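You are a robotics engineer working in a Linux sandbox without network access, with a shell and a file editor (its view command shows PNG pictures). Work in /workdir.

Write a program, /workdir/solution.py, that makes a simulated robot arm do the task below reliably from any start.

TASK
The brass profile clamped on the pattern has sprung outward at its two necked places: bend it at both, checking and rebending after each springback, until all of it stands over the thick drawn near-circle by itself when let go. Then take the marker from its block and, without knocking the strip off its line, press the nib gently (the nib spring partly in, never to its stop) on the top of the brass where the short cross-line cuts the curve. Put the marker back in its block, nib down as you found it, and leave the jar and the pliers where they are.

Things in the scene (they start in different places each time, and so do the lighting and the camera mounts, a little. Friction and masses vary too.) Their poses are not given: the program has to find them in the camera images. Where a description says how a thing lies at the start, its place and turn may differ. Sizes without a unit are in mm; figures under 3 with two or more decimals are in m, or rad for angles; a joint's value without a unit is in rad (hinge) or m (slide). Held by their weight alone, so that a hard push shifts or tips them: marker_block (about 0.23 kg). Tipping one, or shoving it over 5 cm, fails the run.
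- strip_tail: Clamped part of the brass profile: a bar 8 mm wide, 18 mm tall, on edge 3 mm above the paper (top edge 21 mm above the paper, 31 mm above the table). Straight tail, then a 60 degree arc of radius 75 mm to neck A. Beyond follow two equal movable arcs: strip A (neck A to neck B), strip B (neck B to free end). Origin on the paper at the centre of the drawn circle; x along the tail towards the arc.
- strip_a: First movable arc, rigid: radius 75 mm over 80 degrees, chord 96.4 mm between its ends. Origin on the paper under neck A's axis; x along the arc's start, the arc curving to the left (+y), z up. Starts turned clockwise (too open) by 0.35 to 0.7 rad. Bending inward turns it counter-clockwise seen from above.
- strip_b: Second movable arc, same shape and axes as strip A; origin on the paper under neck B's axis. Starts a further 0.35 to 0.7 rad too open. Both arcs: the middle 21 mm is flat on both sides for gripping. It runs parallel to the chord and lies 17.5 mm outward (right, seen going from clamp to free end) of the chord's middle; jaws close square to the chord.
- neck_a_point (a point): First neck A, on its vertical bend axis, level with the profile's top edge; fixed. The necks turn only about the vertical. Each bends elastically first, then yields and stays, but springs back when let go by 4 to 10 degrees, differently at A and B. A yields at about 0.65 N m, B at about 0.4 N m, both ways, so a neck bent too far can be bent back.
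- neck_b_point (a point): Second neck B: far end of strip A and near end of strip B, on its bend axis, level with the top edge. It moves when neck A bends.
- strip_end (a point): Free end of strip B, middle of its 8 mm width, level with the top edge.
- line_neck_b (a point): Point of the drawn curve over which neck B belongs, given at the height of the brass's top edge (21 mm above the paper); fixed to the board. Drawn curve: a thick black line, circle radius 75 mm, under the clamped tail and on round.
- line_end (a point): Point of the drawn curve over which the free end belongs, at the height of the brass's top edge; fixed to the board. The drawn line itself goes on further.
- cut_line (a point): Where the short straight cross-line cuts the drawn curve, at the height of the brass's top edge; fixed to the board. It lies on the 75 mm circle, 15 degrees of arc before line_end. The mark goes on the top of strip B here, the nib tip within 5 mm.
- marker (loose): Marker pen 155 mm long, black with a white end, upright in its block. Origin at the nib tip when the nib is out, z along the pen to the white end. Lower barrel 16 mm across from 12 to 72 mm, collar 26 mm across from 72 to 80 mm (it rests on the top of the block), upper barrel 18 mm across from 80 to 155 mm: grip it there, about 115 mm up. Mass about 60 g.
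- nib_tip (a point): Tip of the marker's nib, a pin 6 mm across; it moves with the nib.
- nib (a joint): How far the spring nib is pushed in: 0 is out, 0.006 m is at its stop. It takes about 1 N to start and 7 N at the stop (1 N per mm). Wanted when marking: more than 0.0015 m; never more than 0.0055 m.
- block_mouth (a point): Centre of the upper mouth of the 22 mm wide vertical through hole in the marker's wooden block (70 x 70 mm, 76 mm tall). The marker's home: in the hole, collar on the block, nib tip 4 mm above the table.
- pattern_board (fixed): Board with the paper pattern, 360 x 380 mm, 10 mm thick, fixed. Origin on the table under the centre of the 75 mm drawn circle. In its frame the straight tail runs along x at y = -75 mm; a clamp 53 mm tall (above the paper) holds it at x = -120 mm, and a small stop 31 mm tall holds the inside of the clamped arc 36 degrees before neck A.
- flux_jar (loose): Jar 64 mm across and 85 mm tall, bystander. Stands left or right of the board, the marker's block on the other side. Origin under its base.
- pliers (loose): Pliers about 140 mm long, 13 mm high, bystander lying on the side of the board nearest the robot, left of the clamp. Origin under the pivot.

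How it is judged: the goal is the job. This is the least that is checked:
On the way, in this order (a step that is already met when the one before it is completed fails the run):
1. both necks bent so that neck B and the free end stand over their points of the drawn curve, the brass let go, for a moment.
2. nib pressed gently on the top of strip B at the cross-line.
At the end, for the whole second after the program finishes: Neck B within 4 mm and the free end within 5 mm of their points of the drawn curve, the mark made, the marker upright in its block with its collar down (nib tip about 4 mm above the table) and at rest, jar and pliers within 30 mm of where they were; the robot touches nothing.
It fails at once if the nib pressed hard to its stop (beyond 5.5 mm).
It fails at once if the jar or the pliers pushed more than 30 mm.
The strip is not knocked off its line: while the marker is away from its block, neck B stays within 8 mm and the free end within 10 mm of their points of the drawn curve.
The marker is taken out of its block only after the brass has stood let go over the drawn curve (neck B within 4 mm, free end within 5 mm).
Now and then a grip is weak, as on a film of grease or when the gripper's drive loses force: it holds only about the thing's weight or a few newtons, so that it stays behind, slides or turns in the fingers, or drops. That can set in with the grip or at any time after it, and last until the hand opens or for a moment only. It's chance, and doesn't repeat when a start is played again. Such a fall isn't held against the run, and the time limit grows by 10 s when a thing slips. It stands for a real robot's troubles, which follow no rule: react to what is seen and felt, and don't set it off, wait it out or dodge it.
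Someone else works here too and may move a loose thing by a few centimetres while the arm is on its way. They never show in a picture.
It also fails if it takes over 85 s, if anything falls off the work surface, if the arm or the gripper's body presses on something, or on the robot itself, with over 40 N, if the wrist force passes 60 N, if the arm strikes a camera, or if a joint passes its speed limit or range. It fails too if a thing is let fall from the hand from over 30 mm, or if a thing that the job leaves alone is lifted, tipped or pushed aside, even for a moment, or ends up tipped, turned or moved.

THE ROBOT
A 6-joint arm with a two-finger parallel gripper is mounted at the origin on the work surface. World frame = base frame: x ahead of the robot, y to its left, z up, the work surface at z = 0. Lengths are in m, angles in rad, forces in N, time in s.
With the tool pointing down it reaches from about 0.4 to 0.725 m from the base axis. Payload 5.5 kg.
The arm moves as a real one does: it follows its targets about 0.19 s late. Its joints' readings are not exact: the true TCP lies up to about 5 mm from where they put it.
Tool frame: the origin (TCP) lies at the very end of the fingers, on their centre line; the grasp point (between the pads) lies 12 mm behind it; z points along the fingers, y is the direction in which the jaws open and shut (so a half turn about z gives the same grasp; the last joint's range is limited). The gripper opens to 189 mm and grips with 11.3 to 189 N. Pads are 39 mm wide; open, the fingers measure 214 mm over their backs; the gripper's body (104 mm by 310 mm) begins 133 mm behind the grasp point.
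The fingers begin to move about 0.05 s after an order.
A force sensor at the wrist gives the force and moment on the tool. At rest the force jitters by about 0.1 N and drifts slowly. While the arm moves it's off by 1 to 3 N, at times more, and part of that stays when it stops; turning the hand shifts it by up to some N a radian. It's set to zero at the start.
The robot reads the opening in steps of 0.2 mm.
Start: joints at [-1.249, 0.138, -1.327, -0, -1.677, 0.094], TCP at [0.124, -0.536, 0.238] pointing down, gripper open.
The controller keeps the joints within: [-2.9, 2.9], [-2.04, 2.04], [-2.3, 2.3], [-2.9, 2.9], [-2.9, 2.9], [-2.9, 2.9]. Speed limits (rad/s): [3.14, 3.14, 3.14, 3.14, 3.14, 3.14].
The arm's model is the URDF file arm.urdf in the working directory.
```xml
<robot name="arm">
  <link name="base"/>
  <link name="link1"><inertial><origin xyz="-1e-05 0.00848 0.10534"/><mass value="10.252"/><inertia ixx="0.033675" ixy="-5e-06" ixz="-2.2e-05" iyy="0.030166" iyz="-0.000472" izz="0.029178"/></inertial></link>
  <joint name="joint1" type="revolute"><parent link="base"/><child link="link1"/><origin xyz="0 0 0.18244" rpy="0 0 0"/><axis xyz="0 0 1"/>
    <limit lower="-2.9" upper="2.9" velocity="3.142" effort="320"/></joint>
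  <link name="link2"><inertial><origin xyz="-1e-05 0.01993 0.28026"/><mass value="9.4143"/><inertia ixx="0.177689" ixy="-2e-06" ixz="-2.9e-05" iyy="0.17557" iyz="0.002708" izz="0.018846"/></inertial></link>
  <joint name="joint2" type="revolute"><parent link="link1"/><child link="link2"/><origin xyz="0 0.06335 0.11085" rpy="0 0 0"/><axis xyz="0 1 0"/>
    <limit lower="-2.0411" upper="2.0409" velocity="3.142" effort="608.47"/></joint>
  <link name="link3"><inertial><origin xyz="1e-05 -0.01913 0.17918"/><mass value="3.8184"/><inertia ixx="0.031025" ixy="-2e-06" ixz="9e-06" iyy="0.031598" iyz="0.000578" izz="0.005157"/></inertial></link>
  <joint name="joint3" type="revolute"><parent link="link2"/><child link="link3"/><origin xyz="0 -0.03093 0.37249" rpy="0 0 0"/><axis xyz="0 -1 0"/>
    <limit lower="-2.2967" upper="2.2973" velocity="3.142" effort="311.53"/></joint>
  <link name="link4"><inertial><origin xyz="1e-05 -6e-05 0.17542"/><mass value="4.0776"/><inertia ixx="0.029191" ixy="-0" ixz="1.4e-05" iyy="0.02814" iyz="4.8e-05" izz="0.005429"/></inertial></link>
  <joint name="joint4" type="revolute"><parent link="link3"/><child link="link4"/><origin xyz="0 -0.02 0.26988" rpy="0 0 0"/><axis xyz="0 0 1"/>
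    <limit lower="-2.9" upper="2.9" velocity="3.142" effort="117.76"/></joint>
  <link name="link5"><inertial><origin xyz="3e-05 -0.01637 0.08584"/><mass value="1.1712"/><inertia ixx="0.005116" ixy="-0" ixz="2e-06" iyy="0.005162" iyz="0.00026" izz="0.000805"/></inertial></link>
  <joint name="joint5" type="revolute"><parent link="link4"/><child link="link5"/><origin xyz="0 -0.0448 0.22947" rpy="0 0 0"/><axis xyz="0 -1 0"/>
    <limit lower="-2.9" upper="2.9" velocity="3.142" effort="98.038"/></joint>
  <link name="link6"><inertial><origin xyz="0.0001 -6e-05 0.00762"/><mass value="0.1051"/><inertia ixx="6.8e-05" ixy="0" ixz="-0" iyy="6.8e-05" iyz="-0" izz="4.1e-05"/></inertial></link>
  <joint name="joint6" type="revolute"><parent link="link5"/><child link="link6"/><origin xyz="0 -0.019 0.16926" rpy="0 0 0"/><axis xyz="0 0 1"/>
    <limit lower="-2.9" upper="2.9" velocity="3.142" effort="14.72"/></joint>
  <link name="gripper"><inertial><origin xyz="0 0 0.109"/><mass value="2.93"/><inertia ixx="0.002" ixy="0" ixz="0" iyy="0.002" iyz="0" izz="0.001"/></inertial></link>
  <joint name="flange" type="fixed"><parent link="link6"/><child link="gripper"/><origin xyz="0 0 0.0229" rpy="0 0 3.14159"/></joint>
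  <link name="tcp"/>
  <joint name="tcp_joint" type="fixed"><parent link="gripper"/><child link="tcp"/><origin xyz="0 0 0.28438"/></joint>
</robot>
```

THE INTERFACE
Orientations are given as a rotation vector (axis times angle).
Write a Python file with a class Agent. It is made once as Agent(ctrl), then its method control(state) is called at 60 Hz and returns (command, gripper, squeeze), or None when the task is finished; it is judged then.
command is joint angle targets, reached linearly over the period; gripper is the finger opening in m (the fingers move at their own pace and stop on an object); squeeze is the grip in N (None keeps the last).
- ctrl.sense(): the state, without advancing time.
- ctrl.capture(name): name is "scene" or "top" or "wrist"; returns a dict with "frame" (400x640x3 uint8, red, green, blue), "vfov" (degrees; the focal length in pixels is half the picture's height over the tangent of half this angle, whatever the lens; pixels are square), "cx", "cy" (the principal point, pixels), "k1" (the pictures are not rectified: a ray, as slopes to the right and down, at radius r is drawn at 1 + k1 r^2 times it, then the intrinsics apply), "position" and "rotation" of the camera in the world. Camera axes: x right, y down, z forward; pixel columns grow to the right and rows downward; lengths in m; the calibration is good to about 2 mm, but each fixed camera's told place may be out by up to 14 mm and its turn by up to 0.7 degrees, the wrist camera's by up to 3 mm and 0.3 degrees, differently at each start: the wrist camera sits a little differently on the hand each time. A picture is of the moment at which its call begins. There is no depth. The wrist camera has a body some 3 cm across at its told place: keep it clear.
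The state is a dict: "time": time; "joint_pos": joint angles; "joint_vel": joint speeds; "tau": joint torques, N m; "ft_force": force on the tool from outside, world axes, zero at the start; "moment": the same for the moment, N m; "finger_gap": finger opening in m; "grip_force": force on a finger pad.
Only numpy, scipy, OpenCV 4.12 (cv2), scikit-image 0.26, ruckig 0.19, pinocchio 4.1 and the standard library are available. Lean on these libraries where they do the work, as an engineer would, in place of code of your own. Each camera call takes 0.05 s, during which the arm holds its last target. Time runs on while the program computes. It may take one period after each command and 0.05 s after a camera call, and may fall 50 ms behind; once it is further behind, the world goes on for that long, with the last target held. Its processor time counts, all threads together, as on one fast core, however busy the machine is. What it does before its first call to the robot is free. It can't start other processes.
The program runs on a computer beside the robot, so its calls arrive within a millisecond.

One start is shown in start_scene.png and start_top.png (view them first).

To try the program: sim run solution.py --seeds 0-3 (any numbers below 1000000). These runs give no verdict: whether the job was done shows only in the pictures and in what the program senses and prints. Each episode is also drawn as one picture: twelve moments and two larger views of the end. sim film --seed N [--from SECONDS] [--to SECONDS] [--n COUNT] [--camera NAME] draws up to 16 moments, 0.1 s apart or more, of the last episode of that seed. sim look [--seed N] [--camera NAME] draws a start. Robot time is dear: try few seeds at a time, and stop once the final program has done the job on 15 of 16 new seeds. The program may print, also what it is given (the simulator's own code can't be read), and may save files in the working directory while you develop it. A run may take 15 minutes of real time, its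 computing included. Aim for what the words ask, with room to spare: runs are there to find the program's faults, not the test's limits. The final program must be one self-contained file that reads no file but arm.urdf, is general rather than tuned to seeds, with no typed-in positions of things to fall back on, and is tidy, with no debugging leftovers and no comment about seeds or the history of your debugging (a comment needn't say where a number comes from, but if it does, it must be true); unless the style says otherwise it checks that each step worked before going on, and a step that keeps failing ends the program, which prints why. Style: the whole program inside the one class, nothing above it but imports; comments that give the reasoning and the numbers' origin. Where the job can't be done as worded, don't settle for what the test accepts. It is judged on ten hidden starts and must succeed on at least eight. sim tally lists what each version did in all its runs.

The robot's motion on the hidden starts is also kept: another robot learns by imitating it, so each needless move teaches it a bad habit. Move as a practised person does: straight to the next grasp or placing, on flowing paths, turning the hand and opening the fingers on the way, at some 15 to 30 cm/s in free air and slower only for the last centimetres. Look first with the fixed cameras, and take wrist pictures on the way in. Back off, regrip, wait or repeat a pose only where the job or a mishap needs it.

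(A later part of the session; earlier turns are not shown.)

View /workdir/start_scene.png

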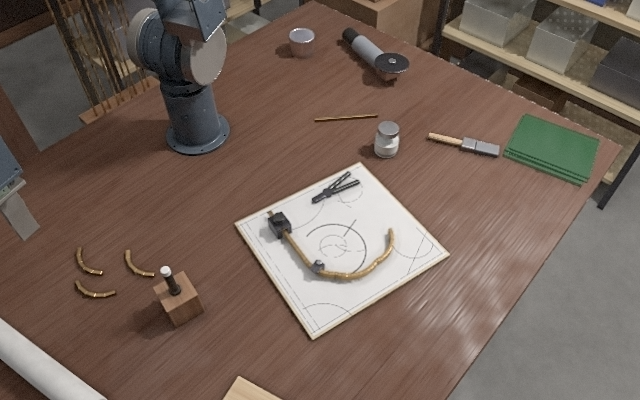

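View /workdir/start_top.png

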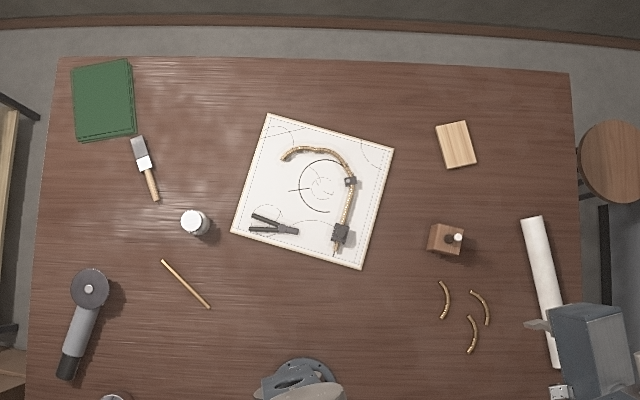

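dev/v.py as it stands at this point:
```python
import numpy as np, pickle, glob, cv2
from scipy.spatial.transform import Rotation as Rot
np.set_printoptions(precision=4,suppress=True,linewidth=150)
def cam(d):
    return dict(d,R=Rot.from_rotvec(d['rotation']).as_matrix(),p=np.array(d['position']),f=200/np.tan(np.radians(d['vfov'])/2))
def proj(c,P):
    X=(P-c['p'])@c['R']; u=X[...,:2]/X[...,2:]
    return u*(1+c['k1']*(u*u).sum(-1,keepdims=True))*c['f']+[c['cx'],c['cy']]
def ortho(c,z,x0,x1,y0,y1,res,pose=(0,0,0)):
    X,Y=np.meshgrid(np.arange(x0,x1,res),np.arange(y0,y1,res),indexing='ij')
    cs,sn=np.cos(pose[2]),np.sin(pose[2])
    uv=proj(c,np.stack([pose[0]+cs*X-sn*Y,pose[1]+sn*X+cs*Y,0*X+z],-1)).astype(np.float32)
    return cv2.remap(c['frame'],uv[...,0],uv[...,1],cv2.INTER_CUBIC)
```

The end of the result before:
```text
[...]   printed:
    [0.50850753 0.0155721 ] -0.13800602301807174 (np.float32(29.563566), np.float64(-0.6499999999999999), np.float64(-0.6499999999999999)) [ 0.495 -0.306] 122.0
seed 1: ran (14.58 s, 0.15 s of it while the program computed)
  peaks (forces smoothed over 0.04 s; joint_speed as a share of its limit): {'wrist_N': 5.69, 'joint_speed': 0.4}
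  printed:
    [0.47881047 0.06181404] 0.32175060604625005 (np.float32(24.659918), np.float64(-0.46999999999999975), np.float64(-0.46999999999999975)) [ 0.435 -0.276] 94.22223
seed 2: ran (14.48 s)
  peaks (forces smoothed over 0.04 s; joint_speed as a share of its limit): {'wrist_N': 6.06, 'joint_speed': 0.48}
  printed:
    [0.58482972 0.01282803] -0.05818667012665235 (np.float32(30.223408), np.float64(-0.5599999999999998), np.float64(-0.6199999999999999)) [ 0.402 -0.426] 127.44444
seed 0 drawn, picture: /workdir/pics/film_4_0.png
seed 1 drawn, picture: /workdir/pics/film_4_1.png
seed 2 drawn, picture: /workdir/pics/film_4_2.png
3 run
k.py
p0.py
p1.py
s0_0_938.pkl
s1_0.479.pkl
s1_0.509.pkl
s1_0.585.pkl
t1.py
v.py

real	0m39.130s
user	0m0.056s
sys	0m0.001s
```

```bash
cd /workdir; cat > dev/t2.py <<'E'
from v import *
for n,fn in enumerate(sorted(glob.glob('dev/s1_*'))):
    D=pickle.load(open(fn,'rb'))
    I=[p['frame'][...,::-1] for p in D['pics'][3:]]
    while len(I)%3: I.append(I[0]*0)
    cv2.imwrite(f'pics/m{n}.png',np.vstack([np.hstack(I[i:i+3]) for i in range(0,len(I),3)]))
    for p in D['pics']:
        if p['name']=='wrist':
            c=cam(p); C=np.eye(4); C[:3,:3]=c['R']; C[:3,3]=c['p']; X=np.linalg.inv(p['T'])@C
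            print(p['tag'],p['st']['time'],X[:3,3]*1000,np.degrees(Rot.from_matrix(X[:3,:3]).as_euler('xyz')),p['vfov'],p['k1'],p['st']['finger_gap'])
E
python dev/t2.py; python -c "import matplotlib"
```

View /workdir/pics/m1.png

```text
0 0.1 [  83.7104    8.7653 -245.2469] [-13.2998   0.0034  89.9915] 70.39824579927755 -0.05188714250686837 0.18856799999999999
mv 2.1583 [  83.7064    8.7597 -245.2399] [-13.3006   0.0032  89.9904] 70.39824579927755 -0.05188714250686837 0.059946
mv 2.6917 [  83.7109    8.7692 -245.2483] [-13.3007   0.0033  89.9921] 70.39824579927755 -0.05188714250686837 0.059946
mv 3.2083 [  83.6992    8.7637 -245.2571] [-13.3007   0.0029  89.9911] 70.39824579927755 -0.05188714250686837 0.059946
mv 4.225 [  83.7029    8.7642 -245.247 ] [-13.3013   0.0032  89.9907] 70.39824579927755 -0.05188714250686837 0.059946
mv 4.5917 [  83.7113    8.7625 -245.2534] [-13.2994   0.0029  89.9901] 70.39824579927755 -0.05188714250686837 0.059946
low60 5.5583 [  83.7098    8.7693 -245.2522] [-13.2998   0.0043  89.9911] 70.39824579927755 -0.05188714250686837 0.059946
low30 6.1583 [  83.7081    8.7687 -245.2436] [-13.3      0.0033  89.9925] 70.39824579927755 -0.05188714250686837 0.03007
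mv 6.9083 [  83.7063    8.7605 -245.2539] [-13.2995   0.0029  89.9907] 70.39824579927755 -0.05188714250686837 0.03007
fin 8.2583 [  83.713     8.7573 -245.2492] [-13.2997   0.0031  89.9908] 70.39824579927755 -0.05188714250686837 0.039964
mv 10.6583 [  83.7136    8.763  -245.2608] [-13.2992   0.0033  89.9914] 70.39824579927755 -0.05188714250686837 0.070034
mv 11.0583 [  83.7028    8.7634 -245.253 ] [-13.3005   0.0035  89.9926] 70.39824579927755 -0.05188714250686837 0.070034
mk 11.9583 [  83.7152    8.7626 -245.2461] [-13.2993   0.0024  89.991 ] 70.39824579927755 -0.05188714250686837 0.070034
mk2 13.1583 [  83.7063    8.7677 -245.2492] [-13.2992   0.0035  89.9912] 70.39824579927755 -0.05188714250686837 0.070034
0 0.1 [  83.7121    8.7687 -245.2475] [-13.2996   0.0032  89.9923] 70.39824579927755 -0.05188714250686837 0.18856799999999999
mv 2.1417 [  83.715     8.7664 -245.2475] [-13.2993   0.0038  89.9915] 70.39824579927755 -0.05188714250686837 0.059946
mv 2.6583 [  83.7068    8.7627 -245.2552] [-13.2995   0.0027  89.9914] 70.39824579927755 -0.05188714250686837 0.059946
mv 3.1917 [  83.7061    8.7626 -245.2534] [-13.3006   0.0018  89.9912] 70.39824579927755 -0.05188714250686837 0.059946
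mv 4.1917 [  83.7147    8.7613 -245.2519] [-13.2987   0.0027  89.9927] 70.39824579927755 -0.05188714250686837 0.059946
mv 4.5583 [  83.7099    8.7685 -245.2623] [-13.3      0.0032  89.9919] 70.39824579927755 -0.05188714250686837 0.059946
low60 5.5083 [  83.7116    8.7653 -245.2488] [-13.2986   0.0042  89.9911] 70.39824579927755 -0.05188714250686837 0.059946
low30 6.1083 [  83.7144    8.7643 -245.2528] [-13.2996   0.0028  89.9914] 70.39824579927755 -0.05188714250686837 0.03007
mv 6.8583 [  83.7055    8.7572 -245.2548] [-13.3      0.0023  89.9914] 70.39824579927755 -0.05188714250686837 0.03007
fin 8.2083 [  83.6999    8.7643 -245.2395] [-13.3019   0.0032  89.9917] 70.39824579927755 -0.05188714250686837 0.039964
mv 10.6083 [  83.7158    8.7584 -245.2454] [-13.2994   0.0024  89.9919] 70.39824579927755 -0.05188714250686837 0.070034
mv 11.0083 [  83.7113    8.7588 -245.249 ] [-13.3008   0.0028  89.991 ] 70.39824579927755 -0.05188714250686837 0.070034
mk 11.9083 [  83.7091    8.7727 -245.2412] [-13.2996   0.0027  89.9933] 70.39824579927755 -0.05188714250686837 0.070034
mk2 13.1083 [  83.7081    8.7689 -245.2496] [-13.2992   0.0028  89.9925] 70.39824579927755 -0.05188714250686837 0.070034
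0 0.1 [  83.7096    8.7711 -245.2507] [-13.3      0.0038  89.9924] 70.39824579927755 -0.05188714250686837 0.18856799999999999
mv 2.0833 [  83.7219    8.7782 -245.24  ] [-13.3003   0.0039  89.9926] 70.39824579927755 -0.05188714250686837 0.059946
mv 2.6167 [  83.7058    8.7647 -245.2363] [-13.2999   0.0044  89.9913] 70.39824579927755 -0.05188714250686837 0.059946
mv 3.1333 [  83.706     8.7655 -245.246 ] [-13.2995   0.0031  89.9899] 70.39824579927755 -0.05188714250686837 0.059946
mv 4.15 [  83.7196    8.7688 -245.2463] [-13.2996   0.0029  89.9921] 70.39824579927755 -0.05188714250686837 0.059946
mv 4.5167 [  83.7164    8.7685 -245.2621] [-13.2996   0.0025  89.992 ] 70.39824579927755 -0.05188714250686837 0.059946
low60 5.4833 [  83.7129    8.7684 -245.2569] [-13.2994   0.0024  89.9912] 70.39824579927755 -0.05188714250686837 0.059946
low30 6.0833 [  83.7269    8.7746 -245.2371] [-13.3004   0.004   89.9937] 70.39824579927755 -0.05188714250686837 0.03007
mv 6.8333 [  83.7118    8.7685 -245.251 ] [-13.3004   0.0026  89.9923] 70.39824579927755 -0.05188714250686837 0.03007
fin 8.2 [  83.7225    8.7747 -245.2561] [-13.299    0.003   89.9918] 70.39824579927755 -0.05188714250686837 0.039964
mv 10.6333 [  83.7122    8.7595 -245.2458] [-13.3004   0.0025  89.9919] 70.39824579927755 -0.05188714250686837 0.070034
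mv 11.0333 [  83.7133    8.7684 -245.2537] [-13.2994   0.0035  89.9917] 70.39824579927755 -0.05188714250686837 0.070034
mk 11.9333 [  83.7107    8.7712 -245.2502] [-13.3003   0.0038  89.9919] 70.39824579927755 -0.05188714250686837 0.070034
mk2 13.1333 [  83.718     8.7617 -245.246 ] [-13.3      0.0019  89.9911] 70.39824579927755 -0.05188714250686837 0.070034
Traceback (most recent call last):
  File "<string>", line 1, in <module>
    import matplotlib
ModuleNotFoundError: No module named 'matplotlib'
```

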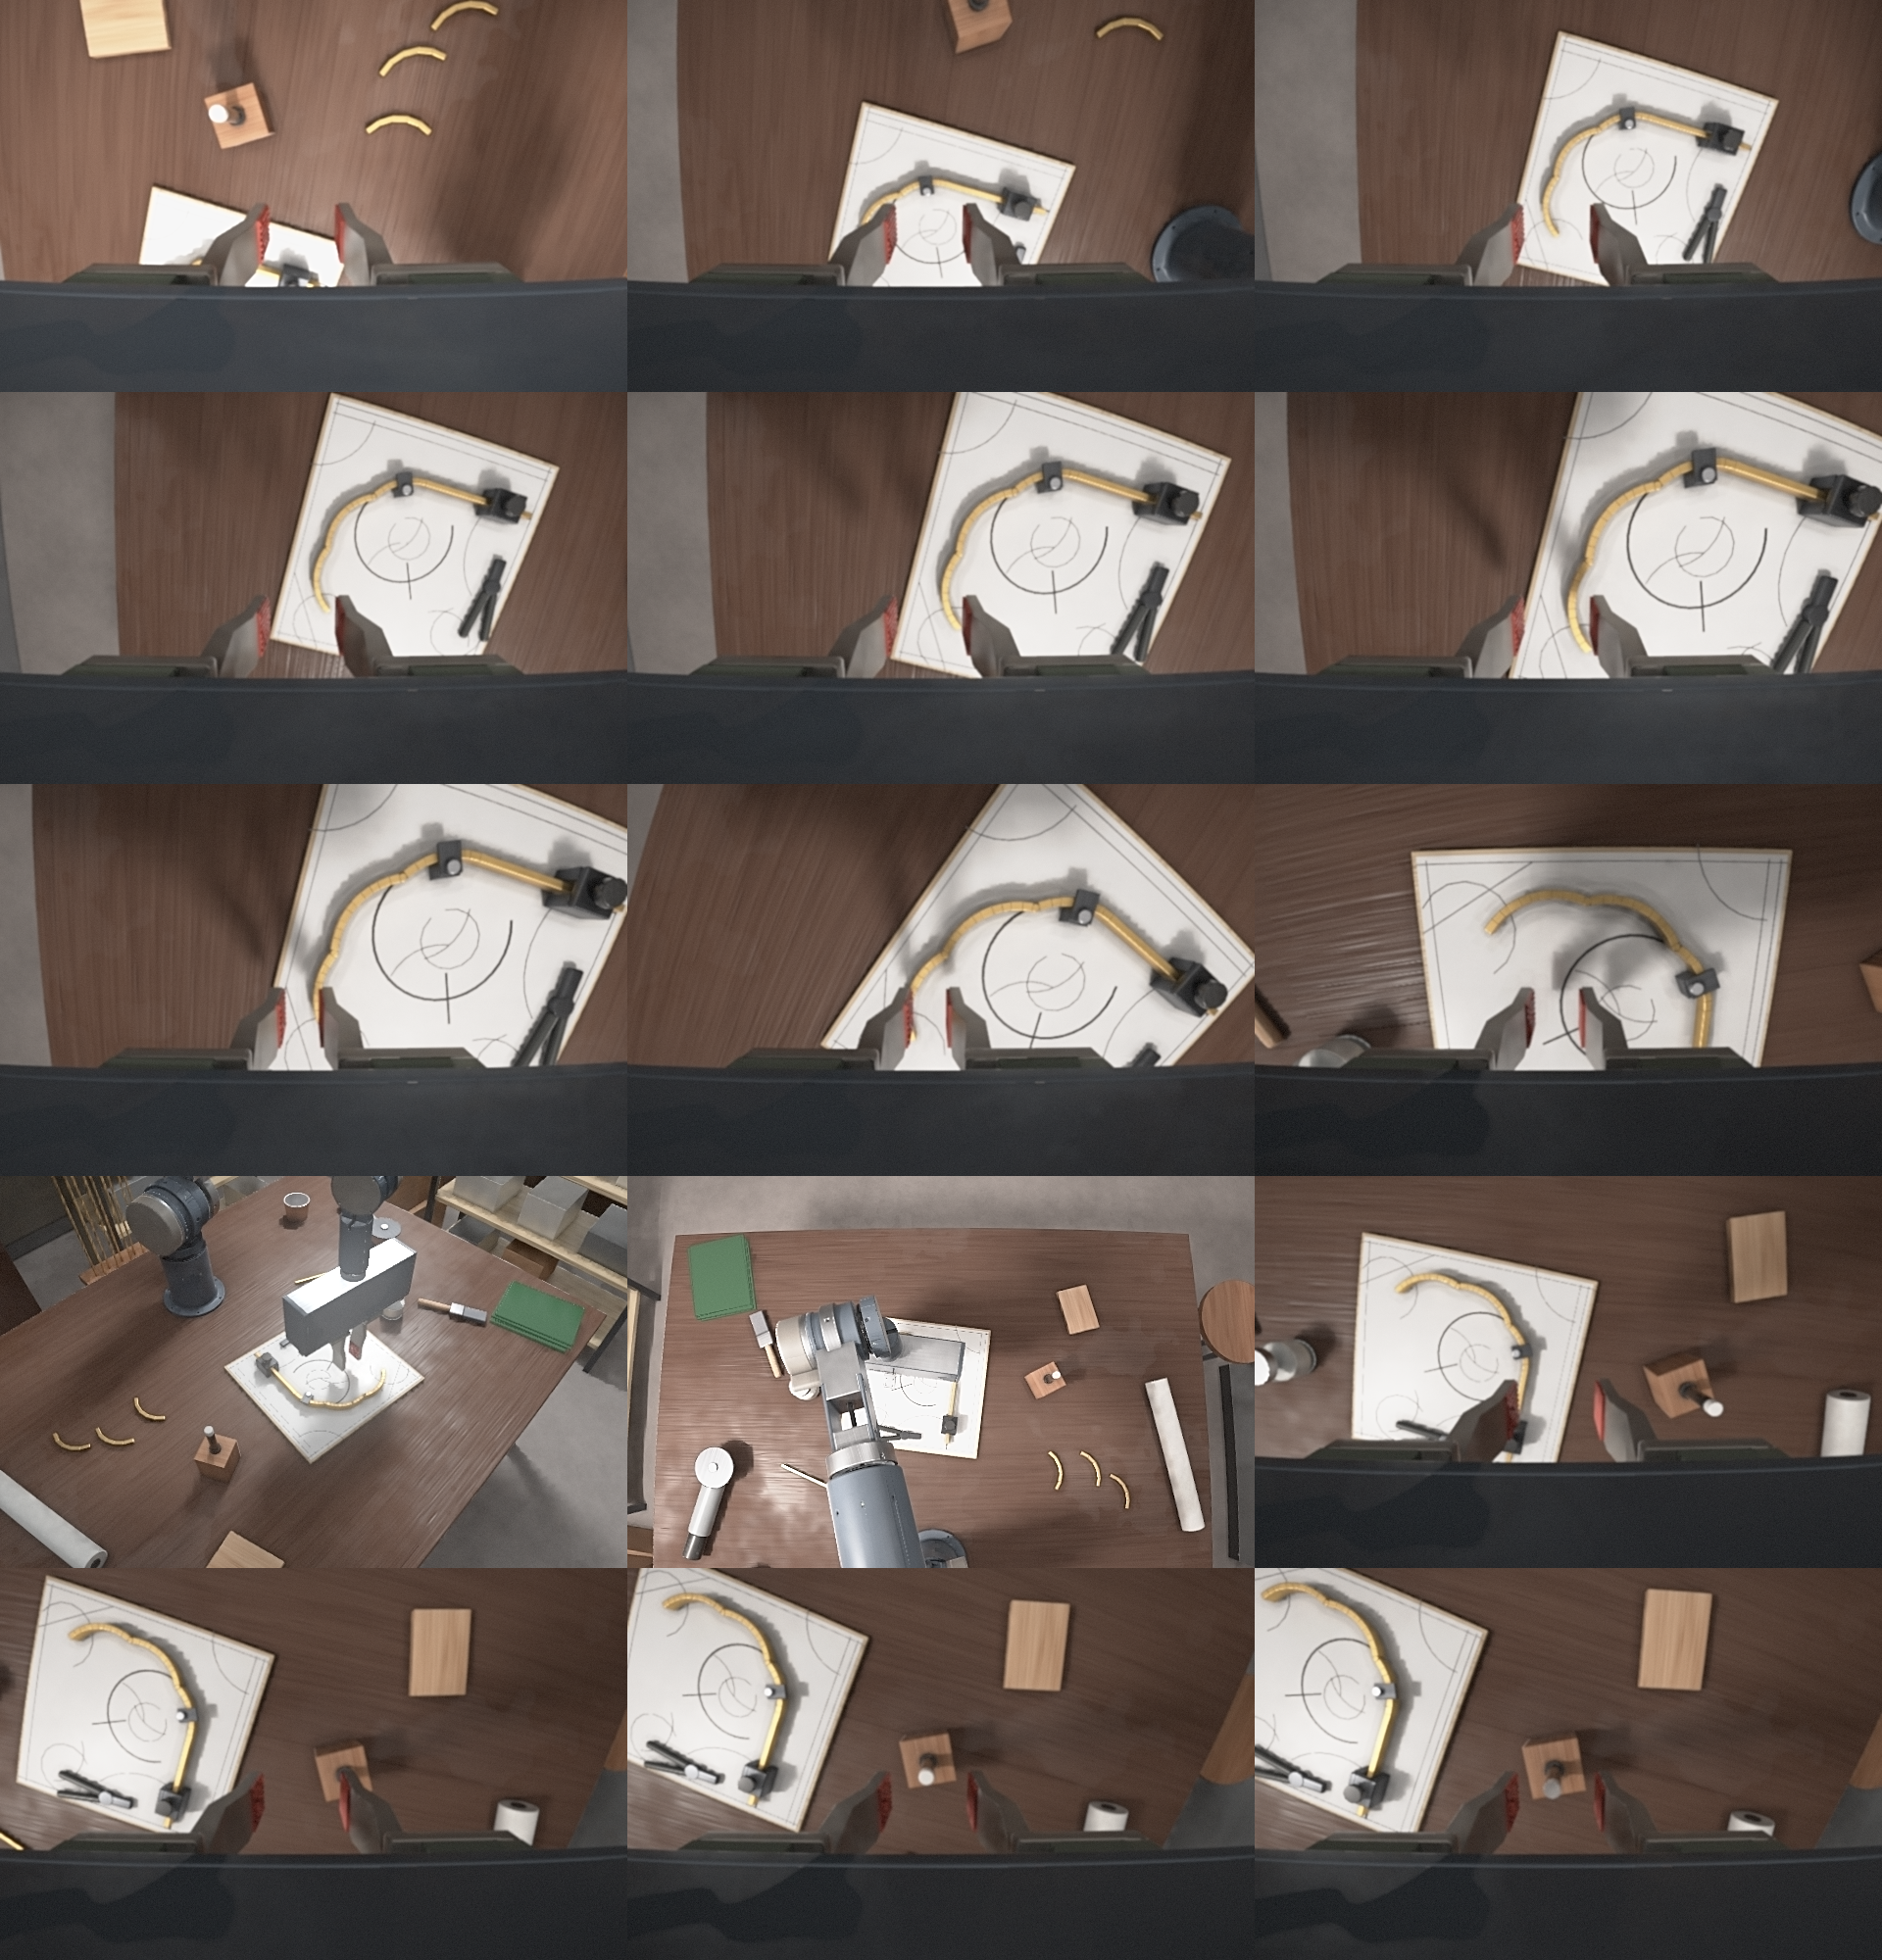

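```bash
cd /workdir; cat > dev/t3.py <<'E'
from v import *
R=[];R2=[]
for n,fn in enumerate(sorted(glob.glob('dev/s1_*'))):
    D=pickle.load(open(fn,'rb'))
    P={p['tag']:p for p in D['pics'] if p['name']=='wrist'}
    z=lambda a,k:cv2.resize(a[...,::-1],None,fx=k,fy=k,interpolation=cv2.INTER_CUBIC)
    R.append(np.hstack([z(P['0']['frame'][195:285,160:220],6),z(P['0']['frame'][195:285,400:460],6),z(P['fin']['frame'][195:285,245:375],6)]))
    R2.append(np.hstack([z(P['low60']['frame'][50:290,280:560],3),z(P['mk2']['frame'][150:290,230:390],36/7)]))
cv2.imwrite('pics/a.png',np.vstack(R));cv2.imwrite('pics/b.png',np.vstack(R2))
D=pickle.load(open('dev/s1_0.509.pkl','rb'))
for l in D['log'][::12]: print('%.2f'%l['time'],l['x'],(l['T'][:3,3]-l['x'][:3])*1000,l['ft_force'].round(2),l['moment'].round(3),'%.4f'%l['finger_gap'])
E
python dev/t3.py
```

View /workdir/pics/a.png

View /workdir/pics/b.png

```text
0.00 [ 0.1242 -0.5356  0.238  -1.343 ] [-0.0005 -0.0007  0.    ] [0. 0. 0.] [-0.    -0.001  0.   ] 0.1886
0.41 [ 0.1253 -0.5342  0.238  -1.3432] [-1.1106 -1.367   0.0504] [-0.08 -0.04 -0.12] [ 0.007  0.013 -0.006] 0.1560
0.61 [ 0.1314 -0.5267  0.2376 -1.3443] [-6.0768 -8.0522  1.4659] [-0.58 -0.47  0.54] [-0.075  0.072 -0.015] 0.0966
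0.81 [ 0.1453 -0.5094  0.2369 -1.3469] [-13.2723 -16.7789   1.3188] [-1.17 -0.92 -0.09] [-0.087  0.077 -0.006] 0.0609
1.01 [ 0.1684 -0.4806  0.2356 -1.3512] [-21.9443 -27.6942   1.5439] [-0.42 -0.63 -0.22] [-0.097  0.093 -0.01 ] 0.0599
1.21 [ 0.2011 -0.44    0.2338 -1.3573] [-31.0191 -39.4455   2.1339] [-0.2  -0.13 -0.32] [-0.111  0.103 -0.002] 0.0599
1.41 [ 0.2423 -0.3888  0.2315 -1.365 ] [-39.3821 -50.5178   2.7688] [-0.93 -0.04 -0.42] [-0.101  0.094 -0.01 ] 0.0599
1.61 [ 0.2903 -0.3291  0.2289 -1.3739] [-46.1341 -59.6548   3.238 ] [-0.58  0.6   0.83] [-0.077  0.076 -0.001] 0.0599
1.81 [ 0.3429 -0.2637  0.226  -1.3837] [-50.9161 -65.9873   3.4435] [-1.27  0.62 -0.63] [0.005 0.119 0.002] 0.0599
2.01 [ 0.3974 -0.196   0.223  -1.3939] [-53.1085 -69.3124   3.4962] [ 1.26 -1.14 -1.85] [-0.065 -0.032  0.007] 0.0599
2.26 [ 0.4639 -0.1133  0.2194 -1.4063] [-58.4371 -69.3461   0.4931] [ 1.04  0.73 -0.18] [ 0.032 -0.079  0.   ] 0.0599
2.46 [ 0.5124 -0.053   0.2167 -1.4153] [-54.1425 -64.4221   0.6113] [ 0.33  0.7  -0.53] [ 0.052 -0.074 -0.005] 0.0599
2.66 [ 0.5542 -0.001   0.2144 -1.4231] [-47.2    -55.148    0.4764] [ 0.71  0.7  -0.05] [ 0.054 -0.059 -0.   ] 0.0599
2.91 [ 0.5945  0.0491  0.2122 -1.4306] [-36.4506 -43.4063   0.285 ] [ 1.07  0.28 -0.23] [ 0.073 -0.068 -0.01 ] 0.0599
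3.11 [ 0.6161  0.0759  0.211  -1.4346] [-25.2642 -29.4351  -0.3742] [ 1.46  1.77 -0.16] [ 0.085 -0.072  0.   ] 0.0599
3.36 [ 0.6304  0.0937  0.2102 -1.4373] [-14.5688 -15.5866  -0.8571] [-0.05 -0.53 -0.03] [-0.013  0.028 -0.007] 0.0599
3.56 [ 0.6339  0.0981  0.21   -1.438 ] [-5.8134 -5.8276 -0.4039] [ 0.81  0.15 -0.17] [ 0.061 -0.059 -0.009] 0.0599
3.76 [ 0.6342  0.0984  0.2098 -1.438 ] [-1.15   -1.0615  0.0962] [0.33 0.27 0.02] [ 0.017 -0.007 -0.002] 0.0599
3.96 [ 0.6342  0.0984  0.1985 -1.438 ] [-0.4142 -0.2243 11.0128] [ 0.02 -0.01 -0.18] [-0.025  0.025 -0.001] 0.0599
4.16 [ 0.6342  0.0984  0.1652 -1.438 ] [ 1.8041  0.3949 32.6743] [ 0.33 -1.23  1.66] [-0.011  0.005 -0.004] 0.0599
4.41 [ 0.6342  0.0984  0.1083 -1.438 ] [ 1.1069  0.2773 46.8654] [-0.46  0.86  0.49] [-0.015  0.004  0.001] 0.0599
4.66 [ 0.6342  0.0984  0.0681 -1.438 ] [ 1.7057  0.4122 35.0968] [ 0.56 -0.42 -3.07] [-0.024  0.019  0.01 ] 0.0599
4.86 [ 0.6342  0.0984  0.06   -1.438 ] [ 1.2387  0.2875 13.8465] [ 0.36 -0.38 -1.9 ] [-0.03   0.047 -0.015] 0.0599
5.06 [ 0.6342  0.0984  0.06   -1.438 ] [0.3645 0.0911 2.4209] [ 0.05 -0.16 -0.75] [-0.034  0.018  0.009] 0.0599
5.26 [ 0.6342  0.0984  0.06   -1.438 ] [0.2206 0.0603 0.5914] [ 0.04 -0.11  0.16] [-0.035  0.023 -0.003] 0.0599
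5.46 [ 0.6342  0.0984  0.06   -1.438 ] [0.0861 0.0345 0.18  ] [-0.07 -0.15  0.11] [-0.032  0.029  0.005] 0.0599
5.71 [ 0.6342  0.0984  0.06   -1.438 ] [ 0.0116 -0.0074  0.0324] [ 0.27 -0.04  0.2 ] [-0.036  0.044 -0.01 ] 0.0415
5.91 [ 0.6342  0.0984  0.06   -1.438 ] [-0.0172  0.0013 -0.0022] [0.02 0.09 0.06] [-0.021  0.013  0.005] 0.0303
6.11 [ 0.6342  0.0984  0.06   -1.438 ] [-0.0183  0.0043 -0.0045] [ 0.03 -0.07  0.2 ] [-0.038  0.026  0.001] 0.0301
6.36 [ 0.6293  0.0981  0.0596 -1.3831] [ 4.2572  0.4642 -0.3315] [0.5  0.06 0.66] [-0.01  -0.046 -0.001] 0.0301
6.56 [ 0.6137  0.0969  0.0582 -1.2065] [13.3563  1.0133 -1.7086] [-0.03 -0.73 -0.  ] [-0.009 -0.085 -0.006] 0.0301
6.76 [ 0.5884  0.095   0.056  -0.9223] [23.192   1.7767 -0.6287] [ 0.58 -0.22  0.39] [-0.012 -0.074 -0.002] 0.0301
7.01 [ 0.5533  0.0924  0.053  -0.526 ] [28.9741  2.2655  0.236 ] [ 1.75 -0.06  0.63] [-0.022 -0.249 -0.049] 0.0301
7.21 [ 0.5315  0.0908  0.0511 -0.2803] [22.4185  1.7857 -0.0292] [-1.35  0.09  0.35] [-0.04  0.1   0.01] 0.0301
7.41 [ 0.5206  0.09    0.0502 -0.1576] [11.5827  0.9545 -0.9464] [-1.82  0.37  0.25] [-0.04   0.126  0.011] 0.0301
7.61 [ 0.5188  0.0899  0.05   -0.138 ] [ 2.1387  0.1994 -1.8533] [-1.39 -0.27 -0.38] [-0.047  0.116  0.022] 0.0301
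7.81 [ 0.5188  0.0899  0.05   -0.138 ] [-0.1965  0.0107 -1.2545] [-0.63 -0.16 -0.1 ] [-0.045  0.053  0.012] 0.0394
8.01 [ 0.5188  0.0899  0.05   -0.138 ] [-0.1414  0.042  -0.4256] [-0.76 -0.33  0.16] [-0.04   0.044  0.002] 0.0400
8.21 [ 0.5188  0.0899  0.05   -0.138 ] [-0.0281  0.0595 -0.1085] [-0.73 -0.2   0.09] [-0.044  0.049  0.001] 0.0400
8.56 [ 0.5188  0.0899  0.079  -0.138 ] [ -1.8098  -0.4225 -26.9026] [-1.35 -0.53 -3.5 ] [-0.031  0.131  0.002] 0.0400
8.76 [ 0.5188  0.0899  0.1262 -0.138 ] [ -2.1574  -0.5183 -47.3209] [ 0.67  0.16 -0.97] [-0.031  0.004  0.004] 0.0400
8.96 [ 0.5188  0.0899  0.177  -0.138 ] [ -1.2715  -0.2641 -52.863 ] [-1.05 -1.12 -0.45] [-0.037  0.044  0.004] 0.0400
9.16 [ 0.5188  0.0899  0.2109 -0.138 ] [ -0.8419  -0.1501 -38.2753] [-0.36 -0.28  1.36] [-0.044  0.049 -0.001] 0.0400
9.36 [ 0.5188  0.0899  0.22   -0.138 ] [ -0.7788  -0.1319 -14.1903] [-0.75  0.07  1.62] [-0.031  0.053  0.001] 0.0400
9.56 [ 0.5187  0.0878  0.22   -0.1358] [-0.0991  2.0334 -1.6293] [-0.58 -0.37  0.65] [-0.032  0.057  0.012] 0.0586
9.76 [ 0.5177  0.0717  0.22   -0.1183] [ 0.7218 16.453  -0.2119] [-0.92  1.01 -0.2 ] [0.114 0.095 0.017] 0.0698
9.96 [ 0.5154  0.0337  0.22   -0.0771] [ 5.3974 37.4328  3.0575] [-1.32  1.49  0.15] [0.143 0.076 0.006] 0.0700
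10.16 [ 0.5119 -0.0246  0.22   -0.0137] [ 7.2603 57.6364  3.5507] [-1.19  2.35 -0.96] [0.148 0.062 0.004] 0.0700
10.36 [ 0.5077 -0.0957  0.22    0.0636] [ 8.6234 71.1533  3.6226] [-0.68 -0.1  -0.45] [0.083 0.063 0.011] 0.0700
10.56 [ 0.5033 -0.1688  0.22    0.1429] [ 5.8077 74.5197  1.5144] [-0.76 -0.32 -0.82] [-0.004  0.145  0.01 ] 0.0700
10.81 [ 0.4986 -0.2457  0.22    0.2265] [ 4.9121 67.0916  1.2437] [-1.47 -1.6   0.35] [-0.014  0.042  0.012] 0.0700
11.01 [ 0.4962 -0.2855  0.22    0.2698] [ 3.3112 44.8428  1.1571] [-0.93 -2.47  0.05] [-0.242  0.078  0.005] 0.0700
11.26 [ 0.4951 -0.3049  0.22    0.2908] [ 1.0952 18.3967  1.1385] [-1.25 -2.64  0.29] [-0.223  0.074  0.019] 0.0700
11.46 [ 0.495 -0.306  0.22   0.292] [0.1545 3.9448 0.752 ] [-0.63 -1.67 -0.34] [-0.143  0.056  0.011] 0.0700
11.66 [ 0.495 -0.306  0.22   0.292] [0.0915 0.7644 0.3114] [-0.84 -0.74  0.24] [-0.048  0.06   0.014] 0.0700
11.86 [ 0.495 -0.306  0.22   0.292] [0.0783 0.2657 0.1052] [-0.82 -0.41  0.13] [-0.034  0.05  -0.003] 0.0700
12.11 [ 0.495  -0.306   0.2121  0.292 ] [0.0211 0.0919 7.9205] [-0.72 -0.52 -0.05] [-0.03   0.051  0.013] 0.0700
12.31 [ 0.495  -0.306   0.1897  0.292 ] [ 1.7616 -0.8168 23.1511] [-0.44 -0.79  1.49] [-0.045  0.013  0.004] 0.0700
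12.51 [ 0.495  -0.306   0.1756  0.292 ] [ 0.4459 -0.1611 13.8431] [-1.18  0.32 -1.42] [-0.021  0.064  0.001] 0.0700
12.71 [ 0.495 -0.306  0.175  0.292] [-0.0409  0.0823  2.1082] [-0.97 -0.78 -0.68] [-0.036  0.052  0.009] 0.0700
12.91 [ 0.495 -0.306  0.175  0.292] [0.0468 0.0331 0.291 ] [-0.83 -0.62  0.04] [-0.023  0.047  0.01 ] 0.0700
```

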